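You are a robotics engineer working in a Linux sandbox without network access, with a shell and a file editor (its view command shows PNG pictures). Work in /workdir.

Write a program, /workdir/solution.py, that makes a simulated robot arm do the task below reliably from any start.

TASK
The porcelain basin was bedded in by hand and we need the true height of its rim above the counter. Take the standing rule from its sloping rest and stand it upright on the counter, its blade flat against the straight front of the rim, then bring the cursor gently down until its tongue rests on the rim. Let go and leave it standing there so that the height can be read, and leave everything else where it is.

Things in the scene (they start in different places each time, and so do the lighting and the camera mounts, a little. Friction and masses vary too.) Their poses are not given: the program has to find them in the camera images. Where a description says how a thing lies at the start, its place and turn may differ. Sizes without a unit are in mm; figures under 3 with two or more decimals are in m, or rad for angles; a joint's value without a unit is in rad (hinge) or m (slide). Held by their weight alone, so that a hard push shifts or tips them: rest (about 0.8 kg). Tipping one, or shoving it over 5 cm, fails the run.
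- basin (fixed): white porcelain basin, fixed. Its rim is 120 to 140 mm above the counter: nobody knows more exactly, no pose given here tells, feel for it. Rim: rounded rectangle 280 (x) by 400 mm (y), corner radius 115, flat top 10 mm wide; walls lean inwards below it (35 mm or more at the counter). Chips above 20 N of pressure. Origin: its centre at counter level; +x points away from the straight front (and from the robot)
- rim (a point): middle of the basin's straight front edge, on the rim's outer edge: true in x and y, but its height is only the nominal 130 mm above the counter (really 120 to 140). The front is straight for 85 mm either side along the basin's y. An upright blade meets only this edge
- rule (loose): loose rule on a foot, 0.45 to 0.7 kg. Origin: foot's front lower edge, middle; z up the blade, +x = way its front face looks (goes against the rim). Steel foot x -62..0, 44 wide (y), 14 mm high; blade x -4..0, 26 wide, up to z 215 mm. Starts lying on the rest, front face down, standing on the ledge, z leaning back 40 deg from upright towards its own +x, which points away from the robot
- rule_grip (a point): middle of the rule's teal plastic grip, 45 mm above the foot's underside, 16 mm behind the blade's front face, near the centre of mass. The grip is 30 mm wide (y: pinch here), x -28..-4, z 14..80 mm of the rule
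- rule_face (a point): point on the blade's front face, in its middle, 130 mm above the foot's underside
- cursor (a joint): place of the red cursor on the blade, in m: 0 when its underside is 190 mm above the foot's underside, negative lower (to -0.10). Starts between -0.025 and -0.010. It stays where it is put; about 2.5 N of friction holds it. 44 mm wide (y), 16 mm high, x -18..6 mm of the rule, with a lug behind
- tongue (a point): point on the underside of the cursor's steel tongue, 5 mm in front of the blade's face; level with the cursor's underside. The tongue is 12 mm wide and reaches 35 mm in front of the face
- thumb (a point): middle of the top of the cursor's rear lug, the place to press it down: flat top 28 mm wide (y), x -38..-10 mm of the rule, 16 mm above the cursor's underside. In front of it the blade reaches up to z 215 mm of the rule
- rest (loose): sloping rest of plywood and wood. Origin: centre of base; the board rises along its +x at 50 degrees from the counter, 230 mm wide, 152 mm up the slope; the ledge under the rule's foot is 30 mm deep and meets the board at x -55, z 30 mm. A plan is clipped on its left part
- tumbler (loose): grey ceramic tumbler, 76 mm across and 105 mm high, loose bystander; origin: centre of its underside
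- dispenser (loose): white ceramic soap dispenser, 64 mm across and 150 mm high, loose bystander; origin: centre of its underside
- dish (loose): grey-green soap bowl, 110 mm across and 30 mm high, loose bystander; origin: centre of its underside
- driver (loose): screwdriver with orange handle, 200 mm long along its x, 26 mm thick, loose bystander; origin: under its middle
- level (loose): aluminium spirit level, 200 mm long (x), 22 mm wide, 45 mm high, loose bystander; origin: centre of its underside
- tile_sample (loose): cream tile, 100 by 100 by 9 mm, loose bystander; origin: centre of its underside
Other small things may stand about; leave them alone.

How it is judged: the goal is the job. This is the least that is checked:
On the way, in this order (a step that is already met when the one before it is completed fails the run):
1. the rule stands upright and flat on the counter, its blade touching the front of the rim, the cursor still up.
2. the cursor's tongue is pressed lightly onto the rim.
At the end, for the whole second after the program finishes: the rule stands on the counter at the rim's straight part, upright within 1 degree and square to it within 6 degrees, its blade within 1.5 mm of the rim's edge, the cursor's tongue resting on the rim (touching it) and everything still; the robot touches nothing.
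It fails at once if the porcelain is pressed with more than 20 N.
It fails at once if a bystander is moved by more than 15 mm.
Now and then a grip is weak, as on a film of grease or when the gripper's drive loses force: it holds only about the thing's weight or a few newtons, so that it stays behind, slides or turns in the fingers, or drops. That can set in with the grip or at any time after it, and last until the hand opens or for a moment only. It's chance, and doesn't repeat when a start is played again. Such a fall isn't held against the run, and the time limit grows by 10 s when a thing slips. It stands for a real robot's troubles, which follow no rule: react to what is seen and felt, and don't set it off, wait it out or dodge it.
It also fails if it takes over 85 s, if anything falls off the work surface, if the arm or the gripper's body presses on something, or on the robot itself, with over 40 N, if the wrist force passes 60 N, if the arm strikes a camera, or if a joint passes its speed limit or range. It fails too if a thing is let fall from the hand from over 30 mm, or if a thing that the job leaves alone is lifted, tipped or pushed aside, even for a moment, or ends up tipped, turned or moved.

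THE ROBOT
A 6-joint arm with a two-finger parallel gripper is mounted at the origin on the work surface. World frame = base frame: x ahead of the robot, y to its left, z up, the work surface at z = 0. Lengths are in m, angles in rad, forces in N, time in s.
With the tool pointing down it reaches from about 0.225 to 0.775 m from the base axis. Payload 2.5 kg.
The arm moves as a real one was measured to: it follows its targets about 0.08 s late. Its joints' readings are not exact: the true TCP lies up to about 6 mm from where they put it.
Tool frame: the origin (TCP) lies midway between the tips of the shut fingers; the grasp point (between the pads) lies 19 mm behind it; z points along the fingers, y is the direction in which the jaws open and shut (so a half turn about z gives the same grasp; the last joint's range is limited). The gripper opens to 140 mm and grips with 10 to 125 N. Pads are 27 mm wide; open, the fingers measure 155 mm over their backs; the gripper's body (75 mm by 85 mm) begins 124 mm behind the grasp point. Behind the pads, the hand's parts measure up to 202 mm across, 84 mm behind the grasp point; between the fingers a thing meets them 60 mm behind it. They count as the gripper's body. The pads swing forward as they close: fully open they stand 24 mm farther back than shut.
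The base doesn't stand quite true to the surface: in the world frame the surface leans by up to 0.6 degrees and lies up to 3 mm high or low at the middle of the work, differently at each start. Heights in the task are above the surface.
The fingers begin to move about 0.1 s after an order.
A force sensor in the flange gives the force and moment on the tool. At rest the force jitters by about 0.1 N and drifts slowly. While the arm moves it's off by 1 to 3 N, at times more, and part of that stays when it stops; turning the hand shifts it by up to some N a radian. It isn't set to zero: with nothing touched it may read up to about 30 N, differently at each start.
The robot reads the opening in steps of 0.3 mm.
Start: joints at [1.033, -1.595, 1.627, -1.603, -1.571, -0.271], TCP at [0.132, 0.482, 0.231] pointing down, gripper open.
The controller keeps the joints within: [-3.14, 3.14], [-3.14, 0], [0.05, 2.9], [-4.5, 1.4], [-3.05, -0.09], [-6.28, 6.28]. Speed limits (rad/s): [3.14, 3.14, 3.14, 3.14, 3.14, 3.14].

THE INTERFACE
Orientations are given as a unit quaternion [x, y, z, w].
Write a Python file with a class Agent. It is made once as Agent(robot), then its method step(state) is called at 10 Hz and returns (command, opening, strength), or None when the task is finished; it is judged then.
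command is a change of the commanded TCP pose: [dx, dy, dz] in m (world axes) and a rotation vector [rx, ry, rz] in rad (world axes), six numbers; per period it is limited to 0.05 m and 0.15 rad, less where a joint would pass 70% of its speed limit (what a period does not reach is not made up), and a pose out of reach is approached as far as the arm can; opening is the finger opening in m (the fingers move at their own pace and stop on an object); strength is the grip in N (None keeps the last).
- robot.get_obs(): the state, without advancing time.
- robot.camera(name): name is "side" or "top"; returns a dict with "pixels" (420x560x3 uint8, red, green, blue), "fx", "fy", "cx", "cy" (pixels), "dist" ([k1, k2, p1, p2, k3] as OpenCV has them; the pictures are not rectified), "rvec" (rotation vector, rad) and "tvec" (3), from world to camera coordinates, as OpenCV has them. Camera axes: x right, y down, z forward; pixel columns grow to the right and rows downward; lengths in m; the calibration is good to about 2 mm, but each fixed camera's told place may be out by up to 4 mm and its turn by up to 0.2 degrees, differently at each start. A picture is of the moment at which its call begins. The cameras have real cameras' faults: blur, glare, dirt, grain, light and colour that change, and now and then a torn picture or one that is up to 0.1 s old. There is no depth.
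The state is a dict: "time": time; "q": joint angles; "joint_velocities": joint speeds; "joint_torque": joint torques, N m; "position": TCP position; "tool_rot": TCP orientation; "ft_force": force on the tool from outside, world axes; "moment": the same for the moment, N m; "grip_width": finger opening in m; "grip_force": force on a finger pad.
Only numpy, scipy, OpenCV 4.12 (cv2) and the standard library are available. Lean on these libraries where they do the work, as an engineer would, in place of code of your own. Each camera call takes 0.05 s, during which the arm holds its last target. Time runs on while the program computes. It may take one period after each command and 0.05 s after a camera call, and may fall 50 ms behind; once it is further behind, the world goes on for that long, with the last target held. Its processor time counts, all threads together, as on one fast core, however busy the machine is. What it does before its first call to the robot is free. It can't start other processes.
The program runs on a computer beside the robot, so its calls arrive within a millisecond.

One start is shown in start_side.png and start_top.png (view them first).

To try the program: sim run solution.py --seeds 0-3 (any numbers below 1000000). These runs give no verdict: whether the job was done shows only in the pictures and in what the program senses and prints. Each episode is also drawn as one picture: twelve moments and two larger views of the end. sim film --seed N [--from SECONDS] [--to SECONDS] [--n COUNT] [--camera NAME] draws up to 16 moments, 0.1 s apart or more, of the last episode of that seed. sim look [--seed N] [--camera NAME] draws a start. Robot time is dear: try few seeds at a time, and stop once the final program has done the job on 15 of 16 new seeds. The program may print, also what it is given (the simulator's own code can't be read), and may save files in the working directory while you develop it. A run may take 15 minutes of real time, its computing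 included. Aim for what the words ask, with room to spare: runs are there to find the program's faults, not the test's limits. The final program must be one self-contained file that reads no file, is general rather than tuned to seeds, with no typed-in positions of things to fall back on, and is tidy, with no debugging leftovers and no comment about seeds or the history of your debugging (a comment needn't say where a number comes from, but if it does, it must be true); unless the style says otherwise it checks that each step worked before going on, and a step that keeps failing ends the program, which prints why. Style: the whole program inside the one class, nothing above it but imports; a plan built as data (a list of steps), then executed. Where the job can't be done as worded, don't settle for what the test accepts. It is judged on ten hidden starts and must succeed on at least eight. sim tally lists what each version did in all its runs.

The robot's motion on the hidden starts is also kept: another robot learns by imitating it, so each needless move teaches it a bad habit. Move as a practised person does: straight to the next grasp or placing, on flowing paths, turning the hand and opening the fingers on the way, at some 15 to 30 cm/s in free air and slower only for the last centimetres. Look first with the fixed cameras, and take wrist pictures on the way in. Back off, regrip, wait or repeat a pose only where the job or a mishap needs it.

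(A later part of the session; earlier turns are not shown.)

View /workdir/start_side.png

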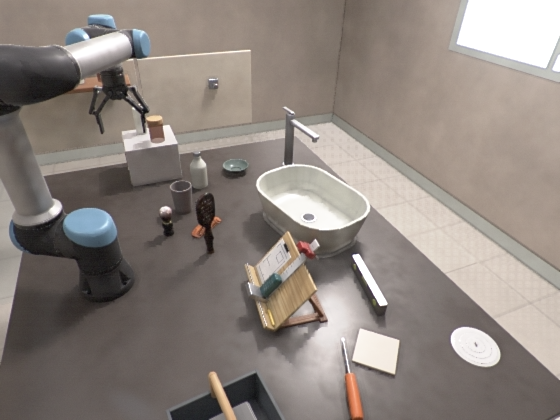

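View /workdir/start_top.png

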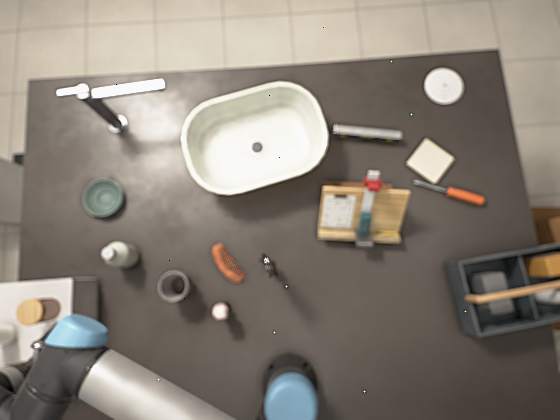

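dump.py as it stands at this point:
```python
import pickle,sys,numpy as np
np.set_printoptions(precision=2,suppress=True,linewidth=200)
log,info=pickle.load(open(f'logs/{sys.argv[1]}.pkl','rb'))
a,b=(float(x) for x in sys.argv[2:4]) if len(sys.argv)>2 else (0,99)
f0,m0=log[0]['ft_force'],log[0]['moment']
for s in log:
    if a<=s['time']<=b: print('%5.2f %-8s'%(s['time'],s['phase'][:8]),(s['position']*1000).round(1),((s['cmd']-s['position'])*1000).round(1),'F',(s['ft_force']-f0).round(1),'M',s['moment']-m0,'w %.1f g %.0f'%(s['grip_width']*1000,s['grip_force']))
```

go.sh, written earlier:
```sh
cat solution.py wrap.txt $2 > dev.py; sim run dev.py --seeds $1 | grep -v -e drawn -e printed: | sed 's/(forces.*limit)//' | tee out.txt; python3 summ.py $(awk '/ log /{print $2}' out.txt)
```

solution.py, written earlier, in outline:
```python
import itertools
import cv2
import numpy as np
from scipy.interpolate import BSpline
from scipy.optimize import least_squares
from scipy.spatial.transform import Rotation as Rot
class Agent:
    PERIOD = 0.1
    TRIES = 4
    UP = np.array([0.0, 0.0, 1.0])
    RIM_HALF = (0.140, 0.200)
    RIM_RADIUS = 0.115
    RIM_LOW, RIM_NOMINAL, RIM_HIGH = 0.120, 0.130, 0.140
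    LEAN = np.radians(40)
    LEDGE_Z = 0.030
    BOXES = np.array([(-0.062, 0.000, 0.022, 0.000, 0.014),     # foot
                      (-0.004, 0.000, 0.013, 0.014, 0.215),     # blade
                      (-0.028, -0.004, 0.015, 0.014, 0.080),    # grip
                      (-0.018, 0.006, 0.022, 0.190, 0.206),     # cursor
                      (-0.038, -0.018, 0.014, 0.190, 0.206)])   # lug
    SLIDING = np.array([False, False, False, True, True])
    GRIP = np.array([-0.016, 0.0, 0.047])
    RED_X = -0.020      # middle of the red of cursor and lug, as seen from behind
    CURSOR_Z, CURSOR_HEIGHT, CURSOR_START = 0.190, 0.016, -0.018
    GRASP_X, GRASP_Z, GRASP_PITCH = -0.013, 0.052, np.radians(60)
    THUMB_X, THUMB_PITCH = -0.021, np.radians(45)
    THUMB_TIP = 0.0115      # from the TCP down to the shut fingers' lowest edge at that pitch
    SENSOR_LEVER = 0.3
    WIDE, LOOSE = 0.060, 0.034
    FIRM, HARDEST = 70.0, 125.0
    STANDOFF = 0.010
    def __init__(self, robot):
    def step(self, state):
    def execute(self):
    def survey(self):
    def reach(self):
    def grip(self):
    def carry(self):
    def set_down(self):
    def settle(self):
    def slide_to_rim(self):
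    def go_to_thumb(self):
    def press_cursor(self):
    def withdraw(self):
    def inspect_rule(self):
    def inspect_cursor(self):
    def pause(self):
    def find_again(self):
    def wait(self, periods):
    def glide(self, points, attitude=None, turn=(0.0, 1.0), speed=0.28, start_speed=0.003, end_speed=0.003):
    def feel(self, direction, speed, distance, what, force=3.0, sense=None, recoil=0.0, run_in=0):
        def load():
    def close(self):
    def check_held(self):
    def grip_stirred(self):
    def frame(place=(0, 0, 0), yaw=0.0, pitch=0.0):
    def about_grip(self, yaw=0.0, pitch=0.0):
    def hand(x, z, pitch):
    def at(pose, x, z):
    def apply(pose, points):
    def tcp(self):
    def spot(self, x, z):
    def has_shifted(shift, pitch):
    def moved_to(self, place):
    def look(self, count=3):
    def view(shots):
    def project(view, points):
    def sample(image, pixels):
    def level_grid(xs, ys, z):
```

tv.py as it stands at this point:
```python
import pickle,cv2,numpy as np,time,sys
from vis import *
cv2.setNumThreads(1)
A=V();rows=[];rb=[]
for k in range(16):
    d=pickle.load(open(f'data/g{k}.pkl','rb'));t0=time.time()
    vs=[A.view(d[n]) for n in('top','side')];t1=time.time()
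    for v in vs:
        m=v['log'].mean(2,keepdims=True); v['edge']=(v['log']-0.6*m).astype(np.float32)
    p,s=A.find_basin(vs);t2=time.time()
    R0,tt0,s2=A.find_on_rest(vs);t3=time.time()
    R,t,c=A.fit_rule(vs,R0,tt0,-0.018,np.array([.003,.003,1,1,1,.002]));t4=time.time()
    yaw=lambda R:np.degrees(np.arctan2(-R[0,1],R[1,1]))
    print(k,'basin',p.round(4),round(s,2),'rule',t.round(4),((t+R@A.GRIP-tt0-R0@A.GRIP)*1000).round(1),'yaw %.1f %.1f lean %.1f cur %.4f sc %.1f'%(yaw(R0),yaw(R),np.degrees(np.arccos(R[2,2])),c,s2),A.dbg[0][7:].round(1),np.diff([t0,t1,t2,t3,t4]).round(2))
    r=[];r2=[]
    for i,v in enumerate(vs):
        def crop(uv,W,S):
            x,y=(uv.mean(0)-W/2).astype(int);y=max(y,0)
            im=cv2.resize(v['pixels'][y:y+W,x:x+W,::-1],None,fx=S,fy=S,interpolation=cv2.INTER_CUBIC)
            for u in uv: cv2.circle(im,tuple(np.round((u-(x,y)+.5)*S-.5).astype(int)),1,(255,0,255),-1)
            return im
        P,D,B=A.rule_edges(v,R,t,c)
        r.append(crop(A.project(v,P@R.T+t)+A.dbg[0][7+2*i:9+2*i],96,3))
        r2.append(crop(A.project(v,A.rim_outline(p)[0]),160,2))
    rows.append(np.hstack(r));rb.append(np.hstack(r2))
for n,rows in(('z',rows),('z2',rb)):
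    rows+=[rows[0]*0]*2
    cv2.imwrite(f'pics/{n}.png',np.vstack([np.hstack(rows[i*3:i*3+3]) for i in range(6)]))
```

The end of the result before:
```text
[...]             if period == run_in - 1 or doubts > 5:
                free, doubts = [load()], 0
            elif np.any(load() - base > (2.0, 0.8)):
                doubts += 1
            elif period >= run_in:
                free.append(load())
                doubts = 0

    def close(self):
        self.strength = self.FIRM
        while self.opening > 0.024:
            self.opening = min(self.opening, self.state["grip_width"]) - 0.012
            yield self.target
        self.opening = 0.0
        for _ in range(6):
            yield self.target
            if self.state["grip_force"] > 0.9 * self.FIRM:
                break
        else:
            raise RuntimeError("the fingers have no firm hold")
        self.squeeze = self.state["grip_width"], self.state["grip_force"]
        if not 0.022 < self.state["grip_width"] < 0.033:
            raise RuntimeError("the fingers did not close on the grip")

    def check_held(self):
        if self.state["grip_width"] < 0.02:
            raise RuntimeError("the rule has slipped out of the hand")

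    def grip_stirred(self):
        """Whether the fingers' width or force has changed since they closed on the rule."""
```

```bash
cd /workdir; sim run solution.py --seeds 100-115 | grep -v -e printed: | sed 's/(forces.*limit)//' | tee final.txt
cat > ends.py <<'E'
import re,cv2,numpy as np,sys
fs=re.findall(r'seed (\d+) drawn, picture: (\S+)',open(sys.argv[1]).read());A=[];B=[]
for s,f in fs:
    im=cv2.imread(f);top,side=im[675:,:600],im[675:,600:]
    a=cv2.resize(side[140:280,235:375],(420,420),interpolation=cv2.INTER_CUBIC);cv2.putText(a,s,(5,25),0,.8,(0,255,255),2);A.append(a)
    b=cv2.resize(top[100:370,100:480],(420,298),interpolation=cv2.INTER_CUBIC);cv2.putText(b,s,(5,25),0,.8,(0,255,255),2);B.append(b)
for n,L in(('z',A),('z2',B)):
    L+=[L[0]*0]*(-len(L)%4);cv2.imwrite(f'pics/{n}.png',np.vstack([np.hstack(L[i:i+4]) for i in range(0,len(L),4)]))
E
python3 ends.py final.txt
```

View /workdir/pics/z.png

View /workdir/pics/z2.png

```text
seed 100: ran (26.42 s, 0.12 s of it while the program computed)
  peaks : {'wrist_N': 14.45, 'joint_speed': 0.32}
    done: the rule stands at the rim, felt at about 141 mm; read the exact height off its scale
seed 101: ran (28.1 s, 0.2 s of it while the program computed)
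  peaks : {'wrist_N': 14.46, 'joint_speed': 0.27}
    done: the rule stands at the rim, felt at about 125 mm; read the exact height off its scale
seed 102: ran (24.48 s, 0.18 s of it while the program computed)
  peaks : {'wrist_N': 16.03, 'joint_speed': 0.3}
    done: the rule stands at the rim, felt at about 126 mm; read the exact height off its scale
seed 103: ran (29.22 s, 0.42 s of it while the program computed)
  peaks : {'wrist_N': 55.56, 'joint_speed': 0.28}
    reach: something is in the way
    done: the rule stands at the rim, felt at about 139 mm; read the exact height off its scale
seed 104: ran (28.41 s, 0.11 s of it while the program computed)
  peaks : {'wrist_N': 14.11, 'joint_speed': 0.28}
    done: the rule stands at the rim, felt at about 129 mm; read the exact height off its scale
seed 105: ran (23.27 s, 0.17 s of it while the program computed)
  peaks : {'wrist_N': 14.57, 'joint_speed': 0.29}
    done: the rule stands at the rim, felt at about 129 mm; read the exact height off its scale
seed 106: ran (26.2 s, 0.2 s of it while the program computed)
  peaks : {'wrist_N': 15.62, 'joint_speed': 0.27}
    done: the rule stands at the rim, felt at about 138 mm; read the exact height off its scale
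seed 107: ran (28.98 s, 0.18 s of it while the program computed)
  peaks : {'wrist_N': 12.08, 'joint_speed': 0.26}
    done: the rule stands at the rim, felt at about 121 mm; read the exact height off its scale
seed 108: ran (28.87 s, 0.17 s of it while the program computed)
  peaks : {'wrist_N': 12.82, 'joint_speed': 0.27}
    done: the rule stands at the rim, felt at about 124 mm; read the exact height off its scale
seed 109: ran (28.62 s, 0.23 s of it while the program computed)
  peaks : {'wrist_N': 13.2, 'joint_speed': 0.31}
    done: the rule stands at the rim, felt at about 136 mm; read the exact height off its scale
seed 110: ran (43.86 s, 0.36 s of it while the program computed)
  peaks : {'wrist_N': 15.71, 'joint_speed': 0.28}
    slide to rim: did not feel the rim before the blade
    done: the rule stands at the rim, felt at about 134 mm; read the exact height off its scale
seed 111: ran (26.59 s, 0.09 s of it while the program computed)
  peaks : {'wrist_N': 15.61, 'joint_speed': 0.32}
    done: the rule stands at the rim, felt at about 136 mm; read the exact height off its scale
seed 112: ran (25.38 s, 0.18 s of it while the program computed)
  peaks : {'wrist_N': 15.65, 'joint_speed': 0.32}
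    done: the rule stands at the rim, felt at about 132 mm; read the exact height off its scale
seed 113: ran (25.87 s, 0.17 s of it while the program computed)
  peaks : {'wrist_N': 14.8, 'joint_speed': 0.27}
    done: the rule stands at the rim, felt at about 126 mm; read the exact height off its scale
seed 114: ran (30.82 s, 0.33 s of it while the program computed)
  peaks : {'wrist_N': 13.08, 'joint_speed': 0.26}
    done: the rule stands at the rim, felt at about 121 mm; read the exact height off its scale
seed 115: ran (25.15 s, 0.15 s of it while the program computed)
  peaks : {'wrist_N': 15.31, 'joint_speed': 0.27}
    done: the rule stands at the rim, felt at about 126 mm; read the exact height off its scale
seed 100 drawn, picture: /workdir/pics/film_66_100.png
seed 101 drawn, picture: /workdir/pics/film_66_101.png
seed 102 drawn, picture: /workdir/pics/film_66_102.png
seed 103 drawn, picture: /workdir/pics/film_66_103.png
seed 104 drawn, picture: /workdir/pics/film_66_104.png
seed 105 drawn, picture: /workdir/pics/film_66_105.png
seed 106 drawn, picture: /workdir/pics/film_66_106.png
seed 107 drawn, picture: /workdir/pics/film_66_107.png
seed 108 drawn, picture: /workdir/pics/film_66_108.png
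seed 109 drawn, picture: /workdir/pics/film_66_109.png
seed 110 drawn, picture: /workdir/pics/film_66_110.png
seed 111 drawn, picture: /workdir/pics/film_66_111.png
seed 112 drawn, picture: /workdir/pics/film_66_112.png
seed 113 drawn, picture: /workdir/pics/film_66_113.png
seed 114 drawn, picture: /workdir/pics/film_66_114.png
seed 115 drawn, picture: /workdir/pics/film_66_115.png
16 run
```

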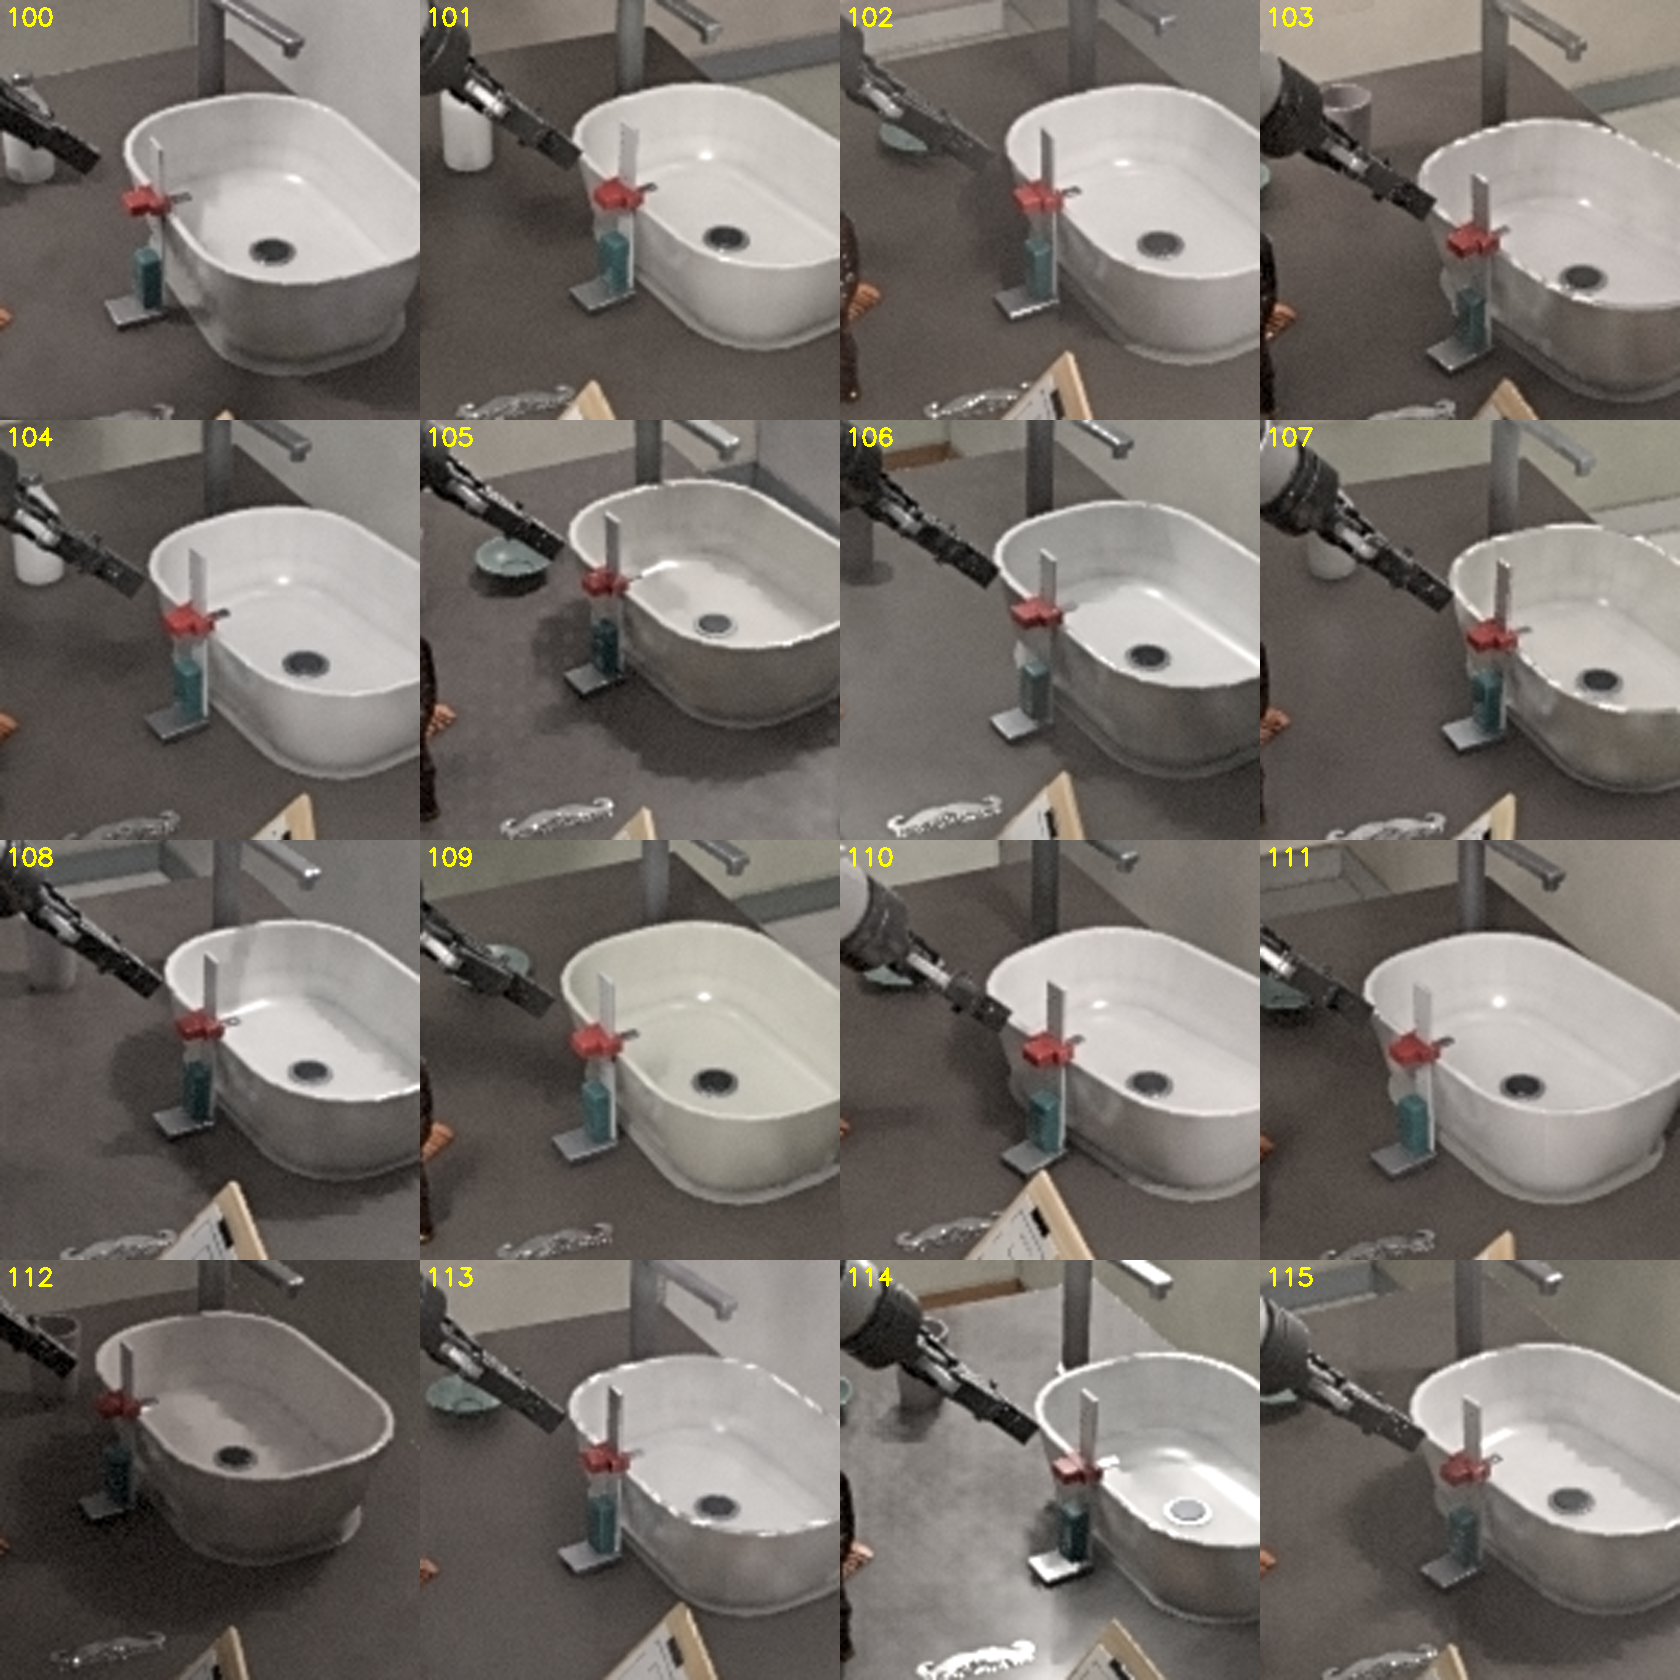

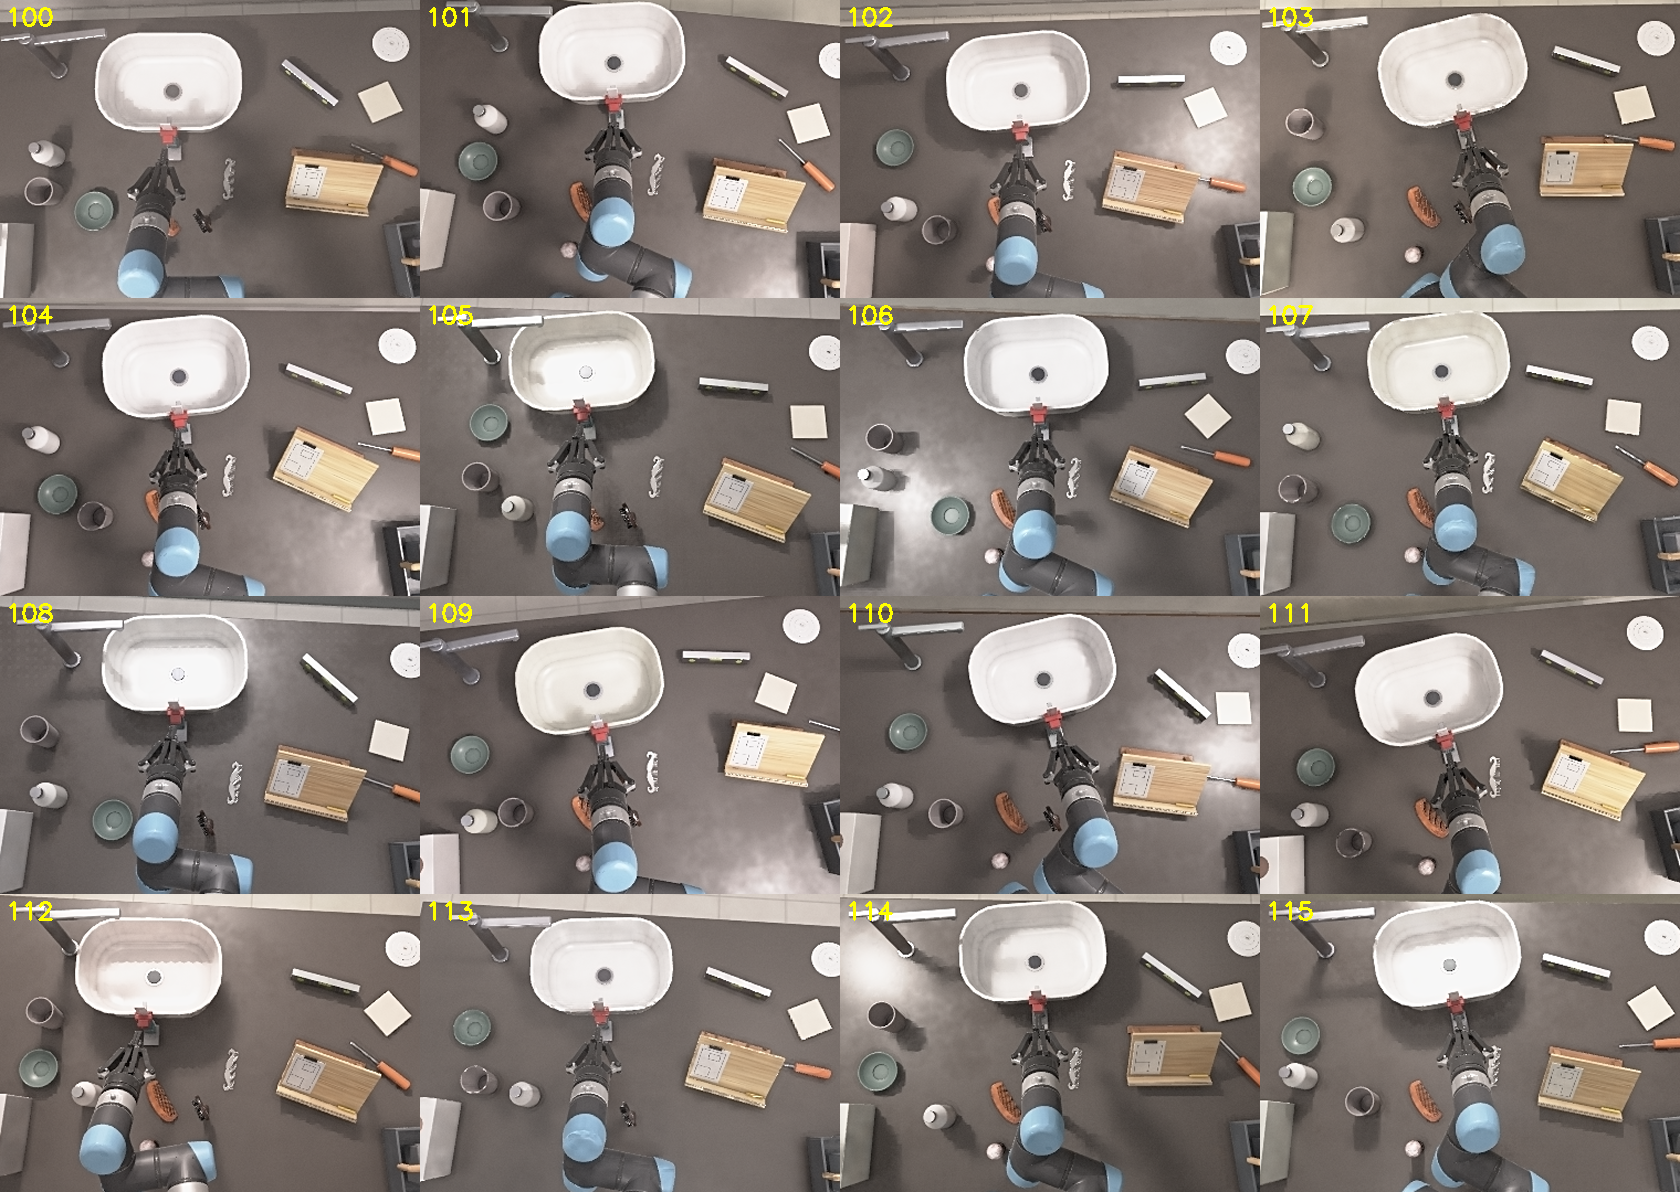

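```bash
cd /workdir; sh go.sh 103; k=$(awk '/ log /{print $2}' out.txt); python3 dump.py $k 4 5.6 | cut -c1-140; sh go.sh 110; k2=$(awk '/ log /{print $2}' out.txt); cat > t9.py <<'E'
import pickle,sys,numpy as np,cv2
from solution import Agent,Rot
np.set_printoptions(precision=4,suppress=True);ims=[]
for k in sys.argv[1:]:
    log,info=pickle.load(open(f'logs/{k}.pkl','rb'));A=Agent(None)
    ph,sh,st=info['shots'][0];vs=[A.view(sh[n]) for n in('top','side')];A.find_rule(vs);b=A.find_basin(vs)
    print(k,A.rule[:3,3],np.degrees(Rot.from_matrix(A.rule[:3,:3]).as_euler('ZYX')),A.cursor,b,[(s[0],s[2]['rule'][:3,3]) for s in info['shots'][1:]])
    st=info['shots'][-1][2];print('final',(np.linalg.inv(st['front'])@st['rule'])[:3,3]);r=[]
    for v in vs:
      for uv,W,S in((A.project(v,A.apply(A.rule,A.rule_outline(v,A.rule,A.cursor)[0])),100,4.8),(A.project(v,A.rim_outline(*b)[0]),160,3)):
        x,y=(uv.mean(0)-W/2).astype(int)
        im=cv2.resize(v['pixels'][y:y+W,x:x+W,::-1],(480,480),interpolation=cv2.INTER_CUBIC)
        for u in uv: cv2.circle(im,tuple(np.round((u-(x,y)+.5)*S-.5).astype(int)),1,(255,0,255),-1)
        r.append(im)
    ims.append(np.hstack(r))
cv2.imwrite('pics/z.png',np.vstack(ims))
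E
python3 t9.py $k $k2
```

View /workdir/pics/z.png

```text
seed 103: ran (29.05 s, 0.25 s of it while the program computed)
  peaks : {'wrist_N': 55.52, 'joint_speed': 0.28}
    log 41624
    reach: something is in the way
    done: the rule stands at the rim, felt at about 139 mm; read the exact height off its scale
1 run
41624: reach 9.8s pk 6/7 end 0.9/-0.9| carry 2.8| set d 2.4s pk 4/8 end 1.7/5.0| slide 5.0s pk 7/5 end 5.0/2.8| go to 1.6| press 3.5s pk 4/6 end 3.3/5.6| 4
 4.00 reach    [ 407.4 -296.8  227. ] [ -2.8  -6.  -19.5] F [-2.2 -3.  -0.8] M [-0.92  0.33  0.11] w 60.0 g 0
 4.10 reach    [ 404.  -303.4  201.2] [ -2.3  -2.  -19.2] F [-1.6 -1.1  0.2] M [-0.92  0.33  0.09] w 60.0 g 0
 4.20 reach    [ 401.2 -305.5  176.4] [ -2.   -0.1 -17.2] F [-1.9 -2.8  1. ] M [-0.89  0.33  0.09] w 60.0 g 0
 4.30 reach    [ 398.7 -305.6  154.3] [ -1.9   0.2 -15.1] F [-2.2 -1.4 -0.6] M [-0.8   0.33  0.08] w 60.0 g 0
 4.40 reach    [ 396.4 -305.4  135.1] [ -1.5   0.1 -12.9] F [-1.5 -2.6  0.3] M [-0.84  0.35  0.07] w 60.0 g 0
 4.50 reach    [ 394.7 -305.3  118.8] [ -0.8   0.1 -10.8] F [-0.8 -2.1 -1.2] M [-0.83  0.34  0.08] w 60.0 g 0
 4.60 reach    [ 393.9 -305.2  105.3] [ 0.2 -0.1 -8.6] F [-2.  -1.4  0.1] M [-0.83  0.34  0.07] w 60.0 g 0
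 4.70 reach    [ 394.6 -305.7   95.3] [ 1.2  0.3 -6.9] F [-8.3  4.6 41.5] M [ 0.19  4.91 -0.42] w 60.0 g 17
 4.80 reach    [ 395.1 -307.    95.4] [-1.4  1.3  4. ] F [-7.1  2.9 27.9] M [-0.11  3.65 -0.3 ] w 60.0 g 11
 4.90 reach    [ 394.1 -305.9   99.3] [-0.3  0.2  0.2] F [-1.6 -2.  -0.3] M [-0.82  0.35  0.09] w 60.0 g 0
 5.00 reach    [ 393.8 -305.7   99.6] [-0.   0.1 -0.1] F [-1.6 -1.6 -0.9] M [-0.81  0.32  0.09] w 60.0 g 0
 5.10 reach    [ 393.9 -305.6  100.2] [ 0.3 -0.1  1.8] F [-2.2 -2.4 -0.9] M [-0.82  0.33  0.08] w 60.0 g 0
 5.20 reach    [ 394.5 -305.6  104.1] [ 1.  -0.2  5.3] F [-1.1 -1.8 -1.1] M [-0.81  0.32  0.09] w 60.0 g 0
 5.30 reach    [ 395.9 -305.7  112.5] [ 1.7 -0.2  8.9] F [-1.1 -1.5 -0.3] M [-0.83  0.32  0.08] w 60.0 g 0
 5.40 reach    [ 398.3 -305.9  125.5] [ 2.2 -0.2 12.2] F [-1.9 -0.5 -1.3] M [-0.78  0.36  0.06] w 60.0 g 0
 5.50 reach    [ 401.2 -306.2  141.6] [ 2.  -0.1 11.9] F [-0.7 -1.9 -1.3] M [-0.81  0.32  0.09] w 60.0 g 0
 5.60 reach    [ 403.9 -306.5  156.5] [1.6 0.  9.9] F [-1.9 -2.6 -0.8] M [-0.83  0.32  0.09] w 60.0 g 0
seed 110: ran (43.81 s, 0.51 s of it while the program computed)
  peaks : {'wrist_N': 14.37, 'joint_speed': 0.28}
    log 25831
    slide to rim: did not feel the rim before the blade
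    done: the rule stands at the rim, felt at about 134 mm; read the exact height off its scale
1 run
25831: reach 6.1s pk 5/7 end 1.1/0.0| carry 2.7| set d 2.0s pk 2/10 end 1.4/6.3| slide 10.3s pk 1/0 end 0.8/0.5| reach 1.3| slide 10.1s pk 7/4 end 4.3/2.6| go to 1.6| press 4.5s pk 4/7 end 3.7/6.4| 4
41624 [ 0.3816 -0.3044  0.0286] [-4.011  40.0058 -0.0049] -0.012781083800858514 [0.6941 0.0681 0.2509 0.1364] [('reach', array([ 0.3816, -0.3044,  0.0286])), ('set down', array([ 0.3725, -0.313 ,  0.0298])), ('inspect rule', array([ 0.561 ,  0.0339, -0.0031]))]
final [ 0.0026 -0.0001 -0.0031]
25831 [ 0.3637 -0.2577  0.0297] [-7.1561 39.9858 -0.0028] -0.013302934322748775 [0.7058 0.0662 0.2664 0.147 ] [('set down', array([ 0.3637, -0.2577,  0.0297])), ('slide to rim', array([ 0.3637, -0.2577,  0.0297])), ('inspect rule', array([0.5825, 0.0349, 0.0009]))]
final [0.0128 0.0023 0.0009]
```

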